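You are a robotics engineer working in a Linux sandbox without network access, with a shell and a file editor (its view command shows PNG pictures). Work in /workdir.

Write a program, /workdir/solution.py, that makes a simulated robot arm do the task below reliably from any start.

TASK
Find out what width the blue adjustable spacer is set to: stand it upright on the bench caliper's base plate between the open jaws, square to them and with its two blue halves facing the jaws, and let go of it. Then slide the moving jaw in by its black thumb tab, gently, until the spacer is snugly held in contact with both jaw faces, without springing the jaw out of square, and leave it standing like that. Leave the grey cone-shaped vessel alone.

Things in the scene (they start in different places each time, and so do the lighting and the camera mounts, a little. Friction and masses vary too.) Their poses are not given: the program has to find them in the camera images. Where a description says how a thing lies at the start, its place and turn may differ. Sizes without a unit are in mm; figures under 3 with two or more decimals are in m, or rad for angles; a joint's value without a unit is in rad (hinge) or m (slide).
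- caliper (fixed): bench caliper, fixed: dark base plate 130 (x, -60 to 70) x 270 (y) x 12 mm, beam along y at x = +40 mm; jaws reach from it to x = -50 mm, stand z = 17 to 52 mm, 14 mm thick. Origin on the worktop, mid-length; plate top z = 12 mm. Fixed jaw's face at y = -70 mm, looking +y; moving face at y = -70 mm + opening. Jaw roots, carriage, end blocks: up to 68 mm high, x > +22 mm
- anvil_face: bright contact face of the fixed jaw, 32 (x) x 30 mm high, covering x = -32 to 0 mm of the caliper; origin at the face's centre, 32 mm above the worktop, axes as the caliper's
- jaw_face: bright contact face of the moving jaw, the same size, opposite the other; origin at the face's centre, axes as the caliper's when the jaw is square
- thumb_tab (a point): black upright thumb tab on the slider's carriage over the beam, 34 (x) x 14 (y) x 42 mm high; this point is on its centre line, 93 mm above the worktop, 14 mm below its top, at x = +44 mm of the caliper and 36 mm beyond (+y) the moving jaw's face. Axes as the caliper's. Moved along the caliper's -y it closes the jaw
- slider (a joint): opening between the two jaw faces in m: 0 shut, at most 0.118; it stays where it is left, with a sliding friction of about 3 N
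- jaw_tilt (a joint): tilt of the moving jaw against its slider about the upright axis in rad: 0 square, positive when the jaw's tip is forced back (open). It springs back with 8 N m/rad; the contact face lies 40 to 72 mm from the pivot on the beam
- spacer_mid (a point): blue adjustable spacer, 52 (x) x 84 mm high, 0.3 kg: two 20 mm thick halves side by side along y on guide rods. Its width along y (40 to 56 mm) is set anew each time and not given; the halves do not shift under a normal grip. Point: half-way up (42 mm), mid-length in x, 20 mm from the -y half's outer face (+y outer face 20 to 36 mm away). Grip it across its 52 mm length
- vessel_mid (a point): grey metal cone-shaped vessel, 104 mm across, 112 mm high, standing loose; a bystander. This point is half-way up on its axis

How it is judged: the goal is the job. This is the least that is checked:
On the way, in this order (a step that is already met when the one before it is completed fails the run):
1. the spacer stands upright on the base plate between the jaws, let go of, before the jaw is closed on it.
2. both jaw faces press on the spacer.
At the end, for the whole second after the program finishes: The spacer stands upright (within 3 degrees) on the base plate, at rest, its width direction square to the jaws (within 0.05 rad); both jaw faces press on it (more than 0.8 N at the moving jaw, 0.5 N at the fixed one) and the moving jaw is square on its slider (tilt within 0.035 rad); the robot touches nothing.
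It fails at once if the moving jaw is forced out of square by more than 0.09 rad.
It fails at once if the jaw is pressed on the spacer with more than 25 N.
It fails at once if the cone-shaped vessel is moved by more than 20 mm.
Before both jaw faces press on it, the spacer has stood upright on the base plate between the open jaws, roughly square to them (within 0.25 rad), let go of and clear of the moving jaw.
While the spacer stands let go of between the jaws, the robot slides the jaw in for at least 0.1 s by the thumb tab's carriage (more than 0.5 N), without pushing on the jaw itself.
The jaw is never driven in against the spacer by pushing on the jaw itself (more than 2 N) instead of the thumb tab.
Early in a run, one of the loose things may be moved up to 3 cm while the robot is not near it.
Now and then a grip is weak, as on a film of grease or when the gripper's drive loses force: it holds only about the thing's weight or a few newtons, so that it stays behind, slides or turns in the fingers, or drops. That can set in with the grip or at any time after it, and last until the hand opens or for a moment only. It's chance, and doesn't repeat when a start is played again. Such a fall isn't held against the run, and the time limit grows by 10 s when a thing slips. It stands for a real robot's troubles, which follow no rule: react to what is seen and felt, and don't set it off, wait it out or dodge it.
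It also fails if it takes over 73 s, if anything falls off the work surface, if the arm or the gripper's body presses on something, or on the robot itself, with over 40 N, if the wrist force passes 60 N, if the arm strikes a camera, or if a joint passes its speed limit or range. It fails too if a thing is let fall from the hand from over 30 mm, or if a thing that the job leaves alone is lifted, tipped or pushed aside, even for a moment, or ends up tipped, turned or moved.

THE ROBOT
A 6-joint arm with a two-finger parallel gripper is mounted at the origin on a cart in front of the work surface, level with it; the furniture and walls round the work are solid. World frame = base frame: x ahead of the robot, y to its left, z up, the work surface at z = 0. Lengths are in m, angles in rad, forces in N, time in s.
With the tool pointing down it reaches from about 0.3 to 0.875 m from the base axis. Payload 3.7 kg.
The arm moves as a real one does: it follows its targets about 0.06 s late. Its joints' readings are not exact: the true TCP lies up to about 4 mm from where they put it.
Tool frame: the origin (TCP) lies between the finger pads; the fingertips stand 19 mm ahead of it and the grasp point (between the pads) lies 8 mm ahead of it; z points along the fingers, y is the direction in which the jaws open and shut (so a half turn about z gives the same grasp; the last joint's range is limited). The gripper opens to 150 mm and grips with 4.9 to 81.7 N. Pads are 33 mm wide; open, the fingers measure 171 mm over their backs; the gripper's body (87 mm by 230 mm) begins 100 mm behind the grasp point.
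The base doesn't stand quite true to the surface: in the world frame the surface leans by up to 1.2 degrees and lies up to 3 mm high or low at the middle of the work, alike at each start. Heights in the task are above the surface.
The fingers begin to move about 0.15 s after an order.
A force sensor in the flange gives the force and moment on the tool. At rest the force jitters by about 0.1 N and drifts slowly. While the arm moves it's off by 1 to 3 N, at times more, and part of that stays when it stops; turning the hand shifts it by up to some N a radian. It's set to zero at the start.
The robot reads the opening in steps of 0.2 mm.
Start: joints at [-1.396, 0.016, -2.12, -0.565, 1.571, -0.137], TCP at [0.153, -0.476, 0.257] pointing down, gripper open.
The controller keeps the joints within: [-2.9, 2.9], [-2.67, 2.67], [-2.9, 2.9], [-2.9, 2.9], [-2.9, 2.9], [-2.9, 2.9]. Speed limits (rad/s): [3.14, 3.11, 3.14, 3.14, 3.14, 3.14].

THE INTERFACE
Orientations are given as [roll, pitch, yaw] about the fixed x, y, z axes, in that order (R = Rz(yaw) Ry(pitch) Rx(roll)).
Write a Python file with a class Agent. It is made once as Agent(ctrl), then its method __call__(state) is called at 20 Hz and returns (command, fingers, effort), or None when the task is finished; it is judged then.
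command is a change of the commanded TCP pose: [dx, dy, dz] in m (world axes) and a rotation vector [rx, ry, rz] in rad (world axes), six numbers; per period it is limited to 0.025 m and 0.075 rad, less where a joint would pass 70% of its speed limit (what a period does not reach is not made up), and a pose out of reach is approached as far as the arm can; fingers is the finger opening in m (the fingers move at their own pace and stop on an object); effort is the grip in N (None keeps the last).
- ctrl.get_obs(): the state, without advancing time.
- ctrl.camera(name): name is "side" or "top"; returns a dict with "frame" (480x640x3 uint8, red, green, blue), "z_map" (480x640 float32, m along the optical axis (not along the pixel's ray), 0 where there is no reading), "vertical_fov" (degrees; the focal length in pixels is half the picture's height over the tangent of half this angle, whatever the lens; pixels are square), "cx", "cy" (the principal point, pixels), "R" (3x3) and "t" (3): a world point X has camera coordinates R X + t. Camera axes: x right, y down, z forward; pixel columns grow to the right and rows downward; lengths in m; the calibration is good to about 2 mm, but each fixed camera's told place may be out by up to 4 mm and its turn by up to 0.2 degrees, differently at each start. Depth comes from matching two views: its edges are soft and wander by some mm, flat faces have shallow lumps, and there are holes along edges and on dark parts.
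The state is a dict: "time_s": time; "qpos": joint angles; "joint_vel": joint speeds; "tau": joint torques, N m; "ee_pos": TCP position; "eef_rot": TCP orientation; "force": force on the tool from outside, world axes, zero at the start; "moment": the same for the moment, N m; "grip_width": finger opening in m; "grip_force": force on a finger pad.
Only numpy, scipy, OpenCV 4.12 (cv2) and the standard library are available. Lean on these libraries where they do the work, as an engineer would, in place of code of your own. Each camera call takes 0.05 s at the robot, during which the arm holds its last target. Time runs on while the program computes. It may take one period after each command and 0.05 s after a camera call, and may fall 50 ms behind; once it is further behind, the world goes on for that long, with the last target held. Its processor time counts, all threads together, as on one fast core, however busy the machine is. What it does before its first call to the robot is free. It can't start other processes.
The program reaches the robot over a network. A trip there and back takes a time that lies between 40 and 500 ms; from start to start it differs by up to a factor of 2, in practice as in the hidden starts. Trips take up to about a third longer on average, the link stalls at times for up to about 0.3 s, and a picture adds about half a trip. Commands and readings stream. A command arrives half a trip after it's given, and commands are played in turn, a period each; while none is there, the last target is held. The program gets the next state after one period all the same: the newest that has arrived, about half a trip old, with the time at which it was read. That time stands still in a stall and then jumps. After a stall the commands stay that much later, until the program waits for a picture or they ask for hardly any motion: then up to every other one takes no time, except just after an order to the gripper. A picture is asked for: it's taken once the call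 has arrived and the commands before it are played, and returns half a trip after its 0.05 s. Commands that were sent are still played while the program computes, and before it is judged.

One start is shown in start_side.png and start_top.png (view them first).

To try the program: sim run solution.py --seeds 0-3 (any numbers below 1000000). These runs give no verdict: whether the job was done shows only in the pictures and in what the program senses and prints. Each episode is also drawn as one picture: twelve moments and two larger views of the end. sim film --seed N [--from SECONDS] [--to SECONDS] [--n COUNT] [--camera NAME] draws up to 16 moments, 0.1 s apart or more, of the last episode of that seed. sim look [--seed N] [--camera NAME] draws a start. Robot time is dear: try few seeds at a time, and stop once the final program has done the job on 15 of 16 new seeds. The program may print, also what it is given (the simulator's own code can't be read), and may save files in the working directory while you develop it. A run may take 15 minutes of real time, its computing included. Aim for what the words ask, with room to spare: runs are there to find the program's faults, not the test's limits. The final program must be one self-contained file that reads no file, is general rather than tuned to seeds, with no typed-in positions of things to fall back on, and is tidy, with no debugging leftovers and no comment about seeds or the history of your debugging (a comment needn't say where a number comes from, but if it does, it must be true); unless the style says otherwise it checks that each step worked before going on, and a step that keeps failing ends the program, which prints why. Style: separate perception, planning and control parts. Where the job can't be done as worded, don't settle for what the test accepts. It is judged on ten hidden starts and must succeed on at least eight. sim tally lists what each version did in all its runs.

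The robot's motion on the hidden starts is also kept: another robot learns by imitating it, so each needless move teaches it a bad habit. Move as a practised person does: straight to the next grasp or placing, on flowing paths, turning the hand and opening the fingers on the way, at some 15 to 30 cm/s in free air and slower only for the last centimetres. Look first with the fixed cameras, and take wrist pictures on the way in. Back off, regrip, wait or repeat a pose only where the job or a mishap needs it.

View /workdir/start_side.png

View /workdir/start_top.png

```bash
cd /workdir; ls -la; sim --help; sim run --help; sim look --help; sim film --help; nproc; python3 -V
```

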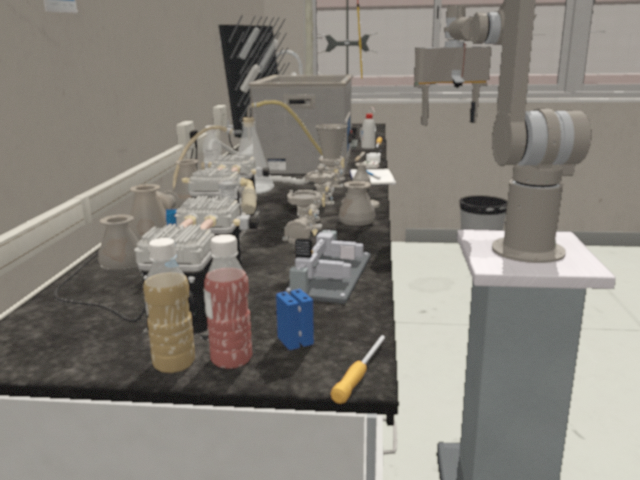

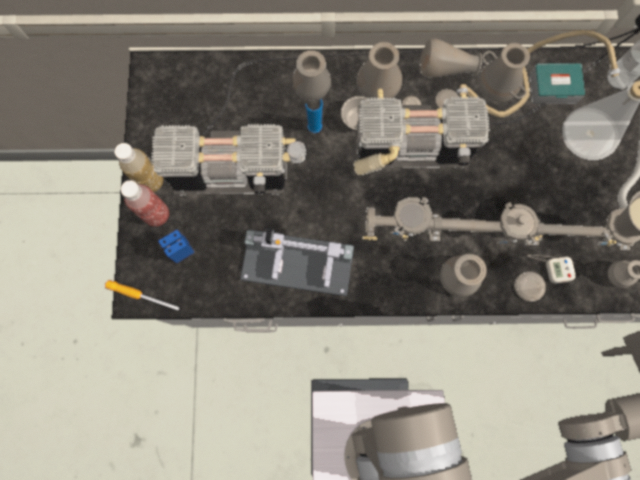

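```text
total 808
drwxr-xr-x  3 agent agent   4096 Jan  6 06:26 .
drwxr-xr-x 23 root  root    4096 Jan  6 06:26 ..
drwxr-xr-x  2 agent agent   4096 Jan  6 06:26 pics
-rw-r--r--  1 agent agent 405562 Jan  1  1970 start_side.png
-rw-r--r--  1 agent agent 403414 Jan  1  1970 start_top.png
usage: sim [-h] {run,look,film,tally} ...

positional arguments:
  {run,look,film,tally}

options:
  -h, --help            show this help message and exit
usage: sim run [-h] [--seeds SEEDS] [--film] program

positional arguments:
  program

options:
  -h, --help     show this help message and exit
  --seeds SEEDS
  --film
usage: sim look [-h] [--seed SEED] [--camera CAMERA]

options:
  -h, --help       show this help message and exit
  --seed SEED
  --camera CAMERA
usage: sim film [-h] [--seed SEED] [--from START] [--to STOP] [--n N]
                [--camera CAMERA]

options:
  -h, --help       show this help message and exit
  --seed SEED
  --from START
  --to STOP
  --n N
  --camera CAMERA
4
Python 3.13.15
```

```bash
cd /workdir; mkdir -p data; cat > cap.py <<'E'
import numpy as np, pickle, time, os
class Agent:
    def __init__(s, ctrl):
        s.c=ctrl; s.n=0
    def __call__(s, st):
        s.n+=1
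        if s.n==1:
            d={'st':st}
            for k in ('top','side'):
                d[k]=s.c.camera(k); print(k, s.c.get_obs()['time_s'])
            d['top2']=s.c.camera('top');d['side2']=s.c.camera('side')
            i=len(os.listdir('/workdir/data'))
            pickle.dump(d,open('/workdir/data/c_%d.pkl'%int(abs(d['top']['t'][0])*1e6),'wb'))
            print(st); print({k:v for k,v in d['top'].items() if k not in('frame','z_map')});print({k:v for k,v in d['side'].items() if k not in('frame','z_map')})
        if s.n>2: return None
        return np.zeros(6),0.15,None
E
sim run cap.py --seeds 0-5; ls data pics; sim tally
```

```text
seed 0: ran (2.26 s)
  peaks (forces smoothed over 0.04 s; joint_speed as a share of its limit): {'wrist_N': 0.03, 'joint_speed': 0.0}
  printed:
    top 0.1417
    side 0.3833
    {'time_s': 0.0, 'qpos': array([-1.39581656,  0.0161496 , -2.11962105, -0.56427001,  1.57079763,
           -0.13683205]), 'joint_vel': array([ 1.69564189e-03, -3.12301320e-03, -3.09613772e-03, -1.43826188e-03,
           -2.73881955e-03,  5.18031763e-05]), 'tau': array([ 1.98024904e-01, -2.13085965e+01,  1.81541040e+01, -4.75784709e+00,
            4.56681010e-03,  4.58430770e-03]), 'ee_pos': array([ 0.15337081, -0.47572726,  0.25729862]), 'eef_rot': array([-3.14149529e+00,  6.97554459e-04, -1.25898447e+00]), 'force': array([0., 0., 0.]), 'moment': array([-7.20445265e-05, -1.01368950e-03,  6.13191323e-04]), 'grip_force': 0.0, 'grip_width': 0.149947}
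    {'vertical_fov': 46.90502606112409, 'cx': 325.290008648731, 'cy': 247.2634330463035, 'R': array([[-2.94646198e-03, -9.99930232e-01,  1.14389037e-02],
           [-9.79868971e-01,  6.03517264e-04, -1.99640767e-01],
           [ 1.99619935e-01, -1.17968608e-02, -9.79802386e-01]]), 't': array([0.13182862, 0.4982018 , 1.3118691 ])}
    {'vertical_fov': 44.72929498206178, 'cx': 318.2306799823168, 'cy': 234.82253417471028, 'R': array([[-0.99466531, -0.10290397, -0.00718936],
           [-0.02251989,  0.2846327 , -0.9583721 ],
           [ 0.10066662, -0.95309758, -0.28543166]]), 't': array([0.48274459, 0.06224311, 1.40935987])}
seed 1: ran (2.03 s)
  peaks (forces smoothed over 0.04 s; joint_speed as a share of its limit): {'wrist_N': 0.03, 'joint_speed': 0.0}
  printed:
    top 0.1167
    side 0.2667
    {'time_s': 0.0, 'qpos': array([-1.3958016 ,  0.01616331, -2.11964191, -0.5642849 ,  1.57080186,
           -0.13679249]), 'joint_vel': array([-0.00058721, -0.00151376, -0.00260925, -0.00020173,  0.00361364,
            0.00293223]), 'tau': array([ 2.00493044e-01, -2.13235213e+01,  1.81597371e+01, -4.75615683e+00,
            1.71439021e-02,  1.06305756e-02]), 'ee_pos': array([ 0.15337805, -0.47571943,  0.25728481]), 'eef_rot': array([-3.14148845e+00,  7.16478301e-04, -1.25900908e+00]), 'force': array([0., 0., 0.]), 'moment': array([0.01174924, 0.00783237, 0.00442724]), 'grip_force': 0.0, 'grip_width': 0.149947}
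    {'vertical_fov': 46.90502606112409, 'cx': 325.290008648731, 'cy': 247.2634330463035, 'R': array([[-0.01901502, -0.99970908,  0.01483891],
           [-0.98427299,  0.01611023, -0.175918  ],
           [ 0.17562776, -0.01795062, -0.98429298]]), 't': array([0.11934781, 0.46599413, 1.32107739])}
    {'vertical_fov': 44.72929498206178, 'cx': 318.2306799823168, 'cy': 234.82253417471028, 'R': array([[-0.99618315, -0.08727928, -0.00121184],
           [-0.02558795,  0.30527132, -0.95192157],
           [ 0.08345296, -0.94825722, -0.30633944]]), 't': array([0.4771006 , 0.05239156, 1.42894131])}
seed 2: ran (2.0 s)
  peaks (forces smoothed over 0.04 s; joint_speed as a share of its limit): {'wrist_N': 0.03, 'joint_speed': 0.0}
  printed:
    top 0.1083
    side 0.25
    {'time_s': 0.0, 'qpos': array([-1.39578147,  0.01616382, -2.11963229, -0.5642714 ,  1.57078558,
           -0.13678049]), 'joint_vel': array([-0.00099888, -0.00357486,  0.00230903,  0.00112674,  0.00201406,
           -0.00237558]), 'tau': array([ 1.98065791e-01, -2.13335539e+01,  1.81536592e+01, -4.75807398e+00,
            5.59955808e-03, -8.16688679e-03]), 'ee_pos': array([ 0.15338362, -0.47571774,  0.25728639]), 'eef_rot': array([-3.14150398e+00,  7.23043595e-04, -1.25900094e+00]), 'force': array([0., 0., 0.]), 'moment': array([-0.00018036,  0.00170691,  0.00128717]), 'grip_force': 0.0, 'grip_width': 0.149947}
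    {'vertical_fov': 46.90502606112409, 'cx': 325.290008648731, 'cy': 247.2634330463035, 'R': array([[-0.02860025, -0.99958828,  0.00229952],
           [-0.98063916,  0.02761209, -0.19386697],
           [ 0.19372366, -0.00779964, -0.98102513]]), 't': array([0.13204547, 0.47874096, 1.34025619])}
    {'vertical_fov': 44.72929498206178, 'cx': 318.2306799823168, 'cy': 234.82253417471028, 'R': array([[-0.99472298, -0.10146215, -0.01521898],
           [-0.01587027,  0.29871844, -0.95420932],
           [ 0.10136232, -0.94893241, -0.29875233]]), 't': array([0.50674376, 0.05605579, 1.4117363 ])}
seed 3: ran (2.09 s)
  peaks (forces smoothed over 0.04 s; joint_speed as a share of its limit): {'wrist_N': 0.03, 'joint_speed': 0.0}
  printed:
    top 0.1167
    side 0.2833
    {'time_s': 0.0, 'qpos': array([-1.39579598,  0.01616113, -2.11964723, -0.5642731 ,  1.57082199,
           -0.13680037]), 'joint_vel': array([-0.00154253, -0.00044629,  0.00057103,  0.00178387, -0.00063838,
           -0.00160034]), 'tau': array([ 1.88539775e-01, -2.13504097e+01,  1.81510951e+01, -4.74530495e+00,
            1.09704106e-02, -1.60052427e-03]), 'ee_pos': array([ 0.15338491, -0.47571244,  0.25728078]), 'eef_rot': array([-3.14146646e+00,  7.28527303e-04, -1.25899557e+00]), 'force': array([0., 0., 0.]), 'moment': array([-0.00924952,  0.00144873,  0.00705114]), 'grip_force': 0.0, 'grip_width': 0.149947}
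    {'vertical_fov': 46.90502606112409, 'cx': 325.290008648731, 'cy': 247.2634330463035, 'R': array([[-0.01236739, -0.99991521,  0.00407796],
           [-0.98312974,  0.01141527, -0.18255303],
           [ 0.182491  , -0.00626687, -0.98318755]]), 't': array([0.12572904, 0.47977389, 1.33800117])}
    {'vertical_fov': 44.72929498206178, 'cx': 318.2306799823168, 'cy': 234.82253417471028, 'R': array([[-0.99141088, -0.12631278,  0.033905  ],
           [-0.07067915,  0.29934134, -0.95152468],
           [ 0.11004056, -0.9457483 , -0.30569794]]), 't': array([0.49343857, 0.06986143, 1.40577709])}
seed 4: ran (2.07 s)
  peaks (forces smoothed over 0.04 s; joint_speed as a share of its limit): {'wrist_N': 0.03, 'joint_speed': 0.0}
  printed:
    top 0.1333
    side 0.275
    {'time_s': 0.0, 'qpos': array([-1.39579808,  0.01616394, -2.11963651, -0.56426111,  1.57080498,
           -0.13680139]), 'joint_vel': array([-0.00031594, -0.00131398, -0.00072922, -0.00153788, -0.00150989,
            0.00083706]), 'tau': array([ 1.96080883e-01, -2.13423848e+01,  1.81510441e+01, -4.75356047e+00,
           -4.57914492e-03, -6.19660279e-03]), 'ee_pos': array([ 0.15337986, -0.475715  ,  0.25728208]), 'eef_rot': array([-3.14148276e+00,  7.34896119e-04, -1.25899665e+00]), 'force': array([0., 0., 0.]), 'moment': array([ 0.00164079, -0.00306883,  0.01436062]), 'grip_force': 0.0, 'grip_width': 0.149947}
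    {'vertical_fov': 46.90502606112409, 'cx': 325.290008648731, 'cy': 247.2634330463035, 'R': array([[-0.0712557 , -0.9974459 ,  0.0049301 ],
           [-0.97696066,  0.0687937 , -0.20202796],
           [ 0.2011728 , -0.01921216, -0.97936735]]), 't': array([0.14329255, 0.49454431, 1.30574448])}
    {'vertical_fov': 44.72929498206178, 'cx': 318.2306799823168, 'cy': 234.82253417471028, 'R': array([[-0.99177682, -0.12367219,  0.03292314],
           [-0.06742452,  0.2862644 , -0.95577541],
           [ 0.10877812, -0.95013572, -0.29224893]]), 't': array([0.49853455, 0.09470201, 1.41881906])}
seed 5: ran (2.14 s)
  peaks (forces smoothed over 0.04 s; joint_speed as a share of its limit): {'wrist_N': 0.03, 'joint_speed': 0.0}
  printed:
    top 0.1333
    side 0.3083
    {'time_s': 0.0, 'qpos': array([-1.39579485,  0.01614808, -2.1196404 , -0.56429591,  1.57080782,
           -0.13682018]), 'joint_vel': array([ 9.41885328e-04,  1.38830043e-03, -1.39966152e-03, -3.01076059e-03,
            1.03119588e-03, -1.01260314e-07]), 'tau': array([ 1.97206686e-01, -2.13632449e+01,  1.81396441e+01, -4.74831460e+00,
           -7.63390653e-03,  5.33050364e-03]), 'ee_pos': array([ 0.15338343, -0.47572183,  0.25729542]), 'eef_rot': array([-3.14148631e+00,  6.88166479e-04, -1.25897463e+00]), 'force': array([0., 0., 0.]), 'moment': array([-0.01382052, -0.00486083, -0.00117908]), 'grip_force': 0.0, 'grip_width': 0.149947}
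    {'vertical_fov': 46.90502606112409, 'cx': 325.290008648731, 'cy': 247.2634330463035, 'R': array([[-0.03530078, -0.99935281,  0.0069149 ],
           [-0.97791921,  0.0331159 , -0.2063428 ],
           [ 0.20598026, -0.01404628, -0.97845533]]), 't': array([0.13224447, 0.48612512, 1.3370034 ])}
    {'vertical_fov': 44.72929498206178, 'cx': 318.2306799823168, 'cy': 234.82253417471028, 'R': array([[-0.99660785, -0.08121277, -0.01331469],
           [-0.01192785,  0.302622  , -0.95303602],
           [ 0.08142801, -0.94964436, -0.30256415]]), 't': array([0.48567474, 0.04043675, 1.41452059])}
seed 0 drawn, picture: /workdir/pics/film_6_0.png
seed 1 drawn, picture: /workdir/pics/film_6_1.png
seed 2 drawn, picture: /workdir/pics/film_6_2.png
seed 3 drawn, picture: /workdir/pics/film_6_3.png
seed 4 drawn, picture: /workdir/pics/film_6_4.png
seed 5 drawn, picture: /workdir/pics/film_6_5.png
6 run
data:
c_119347.pkl
c_125729.pkl
c_131828.pkl
c_132045.pkl
c_132244.pkl
c_143292.pkl

pics:
film_6_0.png
film_6_1.png
film_6_2.png
film_6_3.png
film_6_4.png
film_6_5.png
version 1, cap.py: 6 runs, on seeds 0-5; peak wrist force 0 N, highest fall 0 mm, largest shift of a thing to be left alone 0 mm
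The program as it stands hasn't run.
```

```bash
cd /workdir; i=0; for n in 131828 119347 132045 125729 143292 132244; do mv data/c_$n.pkl data/s$i.pkl; i=$((i+1)); done
cat > v.py <<'E'
import numpy as np,pickle,cv2
def cloud(c):
    f=240/np.tan(np.radians(c['vertical_fov'])/2)
    v,u=np.mgrid[:480,:640]; z=c['z_map']
    P=np.stack([(u-c['cx'])/f*z,(v-c['cy'])/f*z,z],-1)
    return (P-c['t'])@c['R']
if __name__=='__main__':
  T=[];S=[]
  for i in range(6):
    d=pickle.load(open(f'data/s{i}.pkl','rb'))
    T.append(cv2.resize(d['top']['frame'][130:340,90:540],None,fx=2,fy=2,interpolation=cv2.INTER_CUBIC))
    S.append(cv2.resize(d['side']['frame'][160:400,130:430],None,fx=2,fy=2,interpolation=cv2.INTER_CUBIC))
    print(-d['top']['R'].T@d['top']['t'],-d['side']['R'].T@d['side']['t'])
  cv2.imwrite('a.png',np.vstack([np.hstack(T[i:i+2]) for i in (0,2,4)])[...,::-1])
  cv2.imwrite('b.png',np.vstack([np.hstack(S[i:i+3]) for i in (0,3)])[...,::-1])
E
python3 v.py; python3 -c "import matplotlib"
```

View /workdir/a.png

View /workdir/b.png

View /workdir/pics/film_6_0.png

```text
[0.22668568 0.14699468 1.38332589] [0.33969551 1.3752174  0.46539861]
[0.22891697 0.13551998 1.38053296] [0.35737078 1.38065127 0.48819191]
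[0.21360934 0.12922558 1.40733342] [0.36186242 1.37431275 0.48296058]
[0.22906175 0.12862671 1.40257755] [0.33944562 1.37092648 0.479488  ]
[0.23068048 0.1339912  1.37800884] [0.34648378 1.38261572 0.48874889]
[0.20466311 0.13484033 1.40759206] [0.36932798 1.37049744 0.47298751]
Traceback (most recent call last):
  File "<string>", line 1, in <module>
    import matplotlib
ModuleNotFoundError: No module named 'matplotlib'
```

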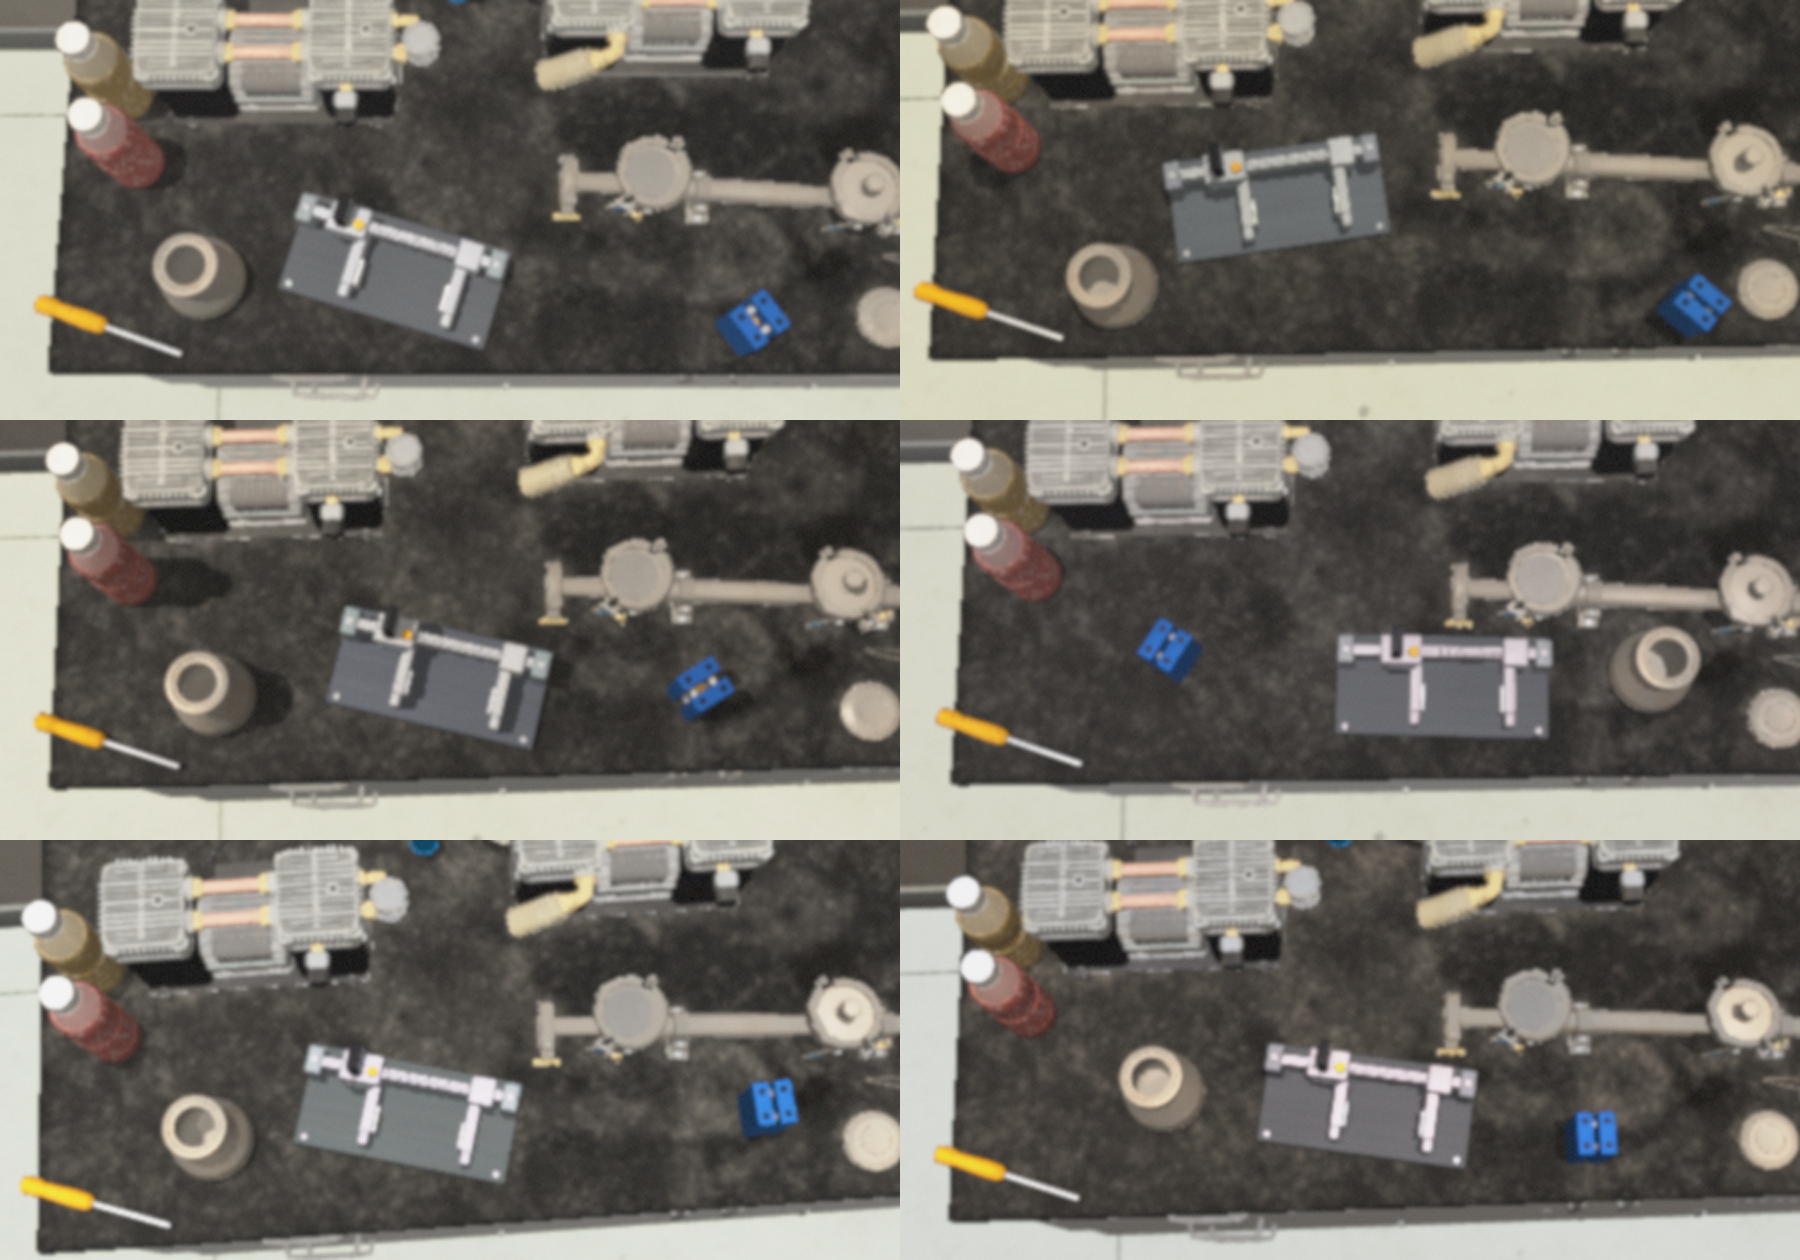

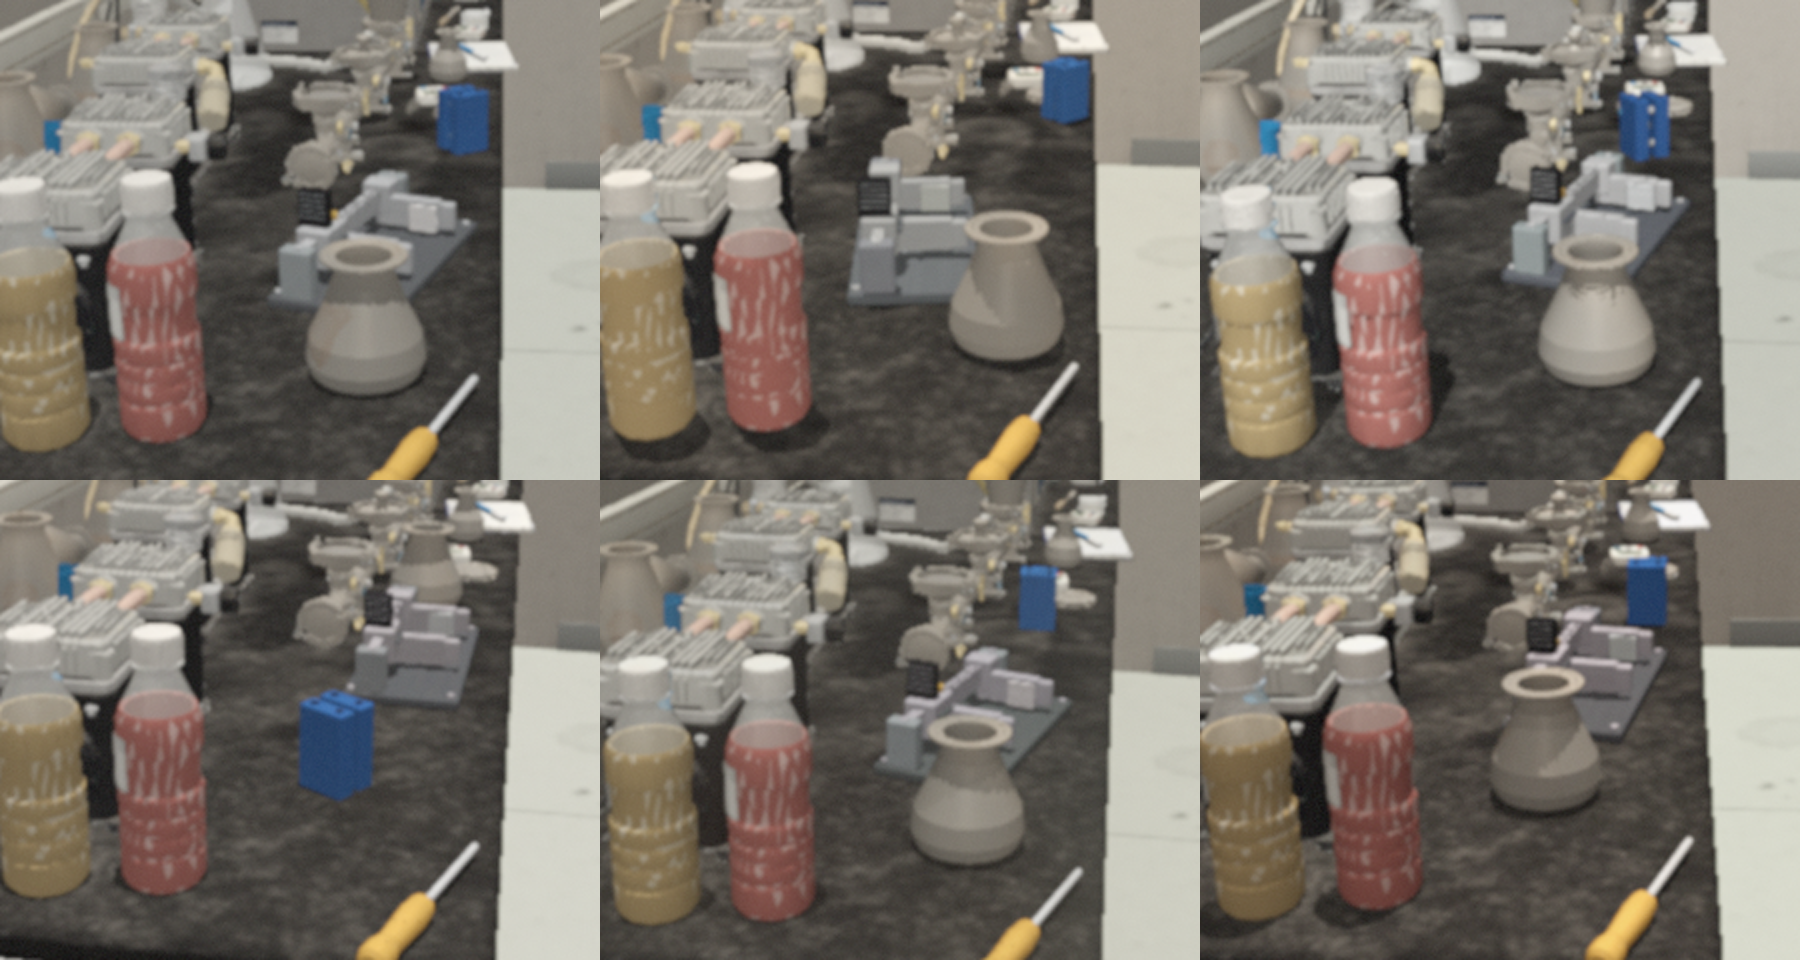

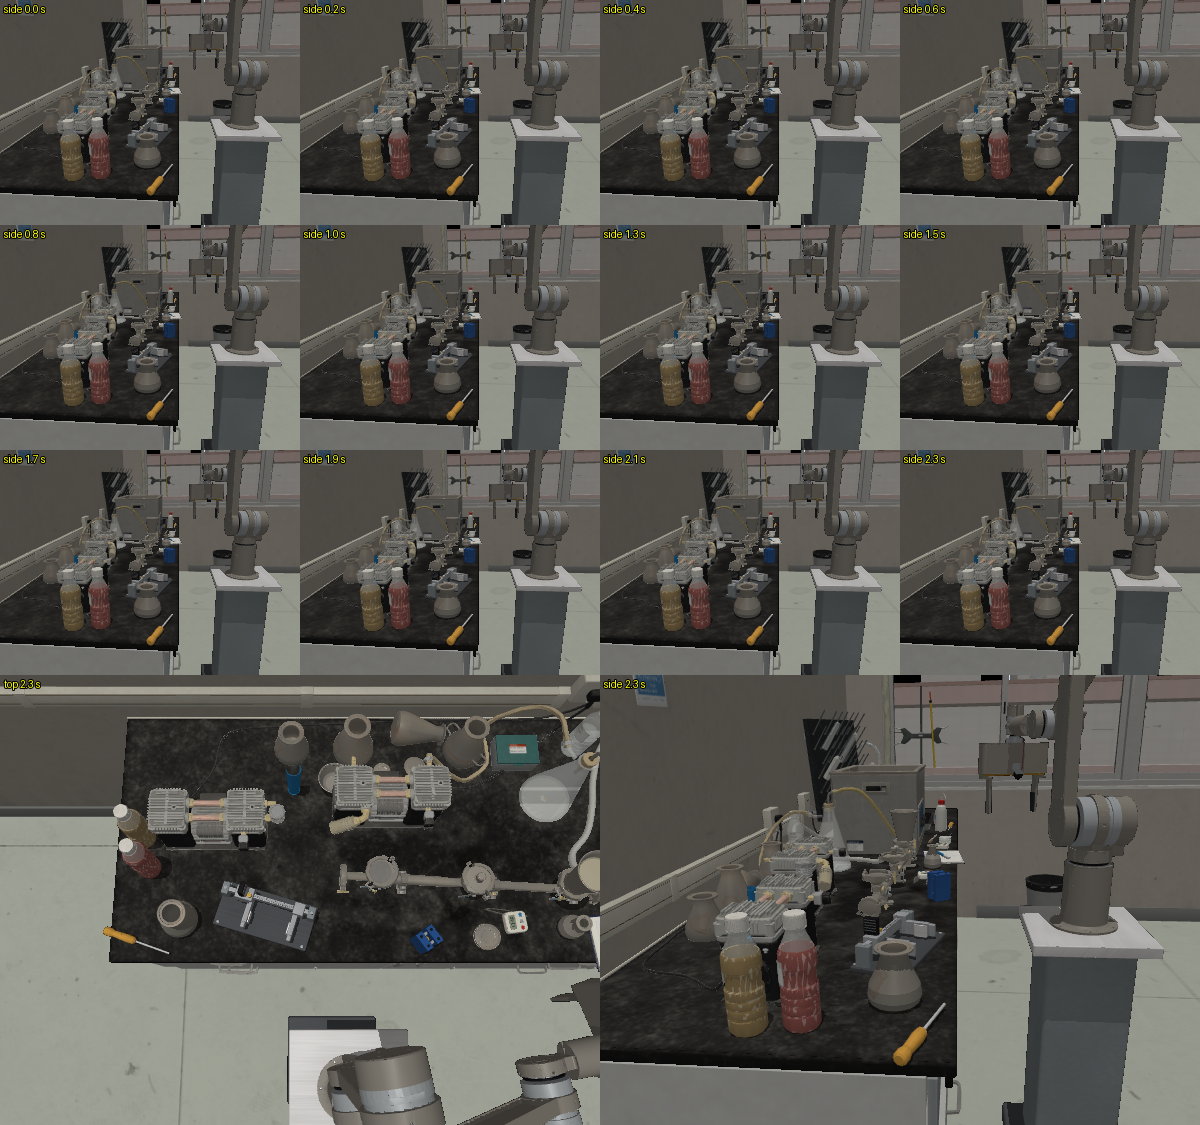

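```bash
cd /workdir; cat > v2.py <<'E'
from v import *
rows=[]
for i in range(6):
    d=pickle.load(open(f'data/s{i}.pkl','rb'))
    c=d['top'];P=cloud(c);ok=c['z_map']>0
    m=ok&(P[...,0]>.3)&(P[...,0]<.7)&(abs(P[...,1]-.15)<.5)&(abs(P[...,2])<.02)
    Q=P[m];w=np.ones(len(Q),bool)
    for _ in range(8):
        A=np.c_[Q[:,:2],np.ones(len(Q))];k=np.linalg.lstsq(A[w],Q[w,2],rcond=None)[0];r=Q[:,2]-A@k;w=abs(r)<2*r[w].std()
    print(i,k,r[w].std(),k@[.42,.15,1], (d['top2']['z_map']-c['z_map'])[m&(d['top2']['z_map']>0)].std())
    h=P[...,2]-P[...,0]*k[0]-P[...,1]*k[1]-k[2]
    im=cv2.applyColorMap(np.clip((h+.01)/.12*255,0,255).astype('u1'),cv2.COLORMAP_TURBO);im[~ok]=0
    rows.append(cv2.resize(im[130:340,90:540],None,fx=2,fy=2,interpolation=0))
cv2.imwrite('a.png',np.vstack([np.hstack(rows[i:i+2]) for i in (0,2,4)]))
d=pickle.load(open(f'data/s3.pkl','rb'));d0=pickle.load(open(f'data/s0.pkl','rb'))
z=lambda a:cv2.resize(a,None,fx=6,fy=6,interpolation=cv2.INTER_CUBIC)
cv2.imwrite('b.png',np.vstack([np.hstack([z(d['top']['frame'][220:310,290:430]),z(d['top']['frame'][200:290,160:300])]),np.hstack([z(d0['top']['frame'][220:310,215:355]),z(d0['top']['frame'][240:330,400:540])])])[...,::-1])
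E
python3 v2.py
```

View /workdir/a.png

View /workdir/b.png

```text
0 [-0.0089814  -0.00918002  0.00914672] 0.0032567145260521493 0.003997532941161323 0.005339011
1 [-0.0069571 -0.0066599  0.0001032] 0.0032917839990507106 -0.0038177663098859322 0.0054453835
2 [-0.00916703 -0.00903518  0.00408358] 0.003282276056983694 -0.0011218472479949133 0.0053549684
3 [-0.00772548 -0.0141348   0.00615271] 0.003350213022983318 0.0007877893277454268 0.005482952
4 [-0.0094444  -0.00789681 -0.00029918] 0.003262619119176326 -0.005450348731063566 0.005711465
5 [-0.00226954 -0.00898541  0.0076105 ] 0.003327481380445742 0.005309479979242307 0.005412103
```

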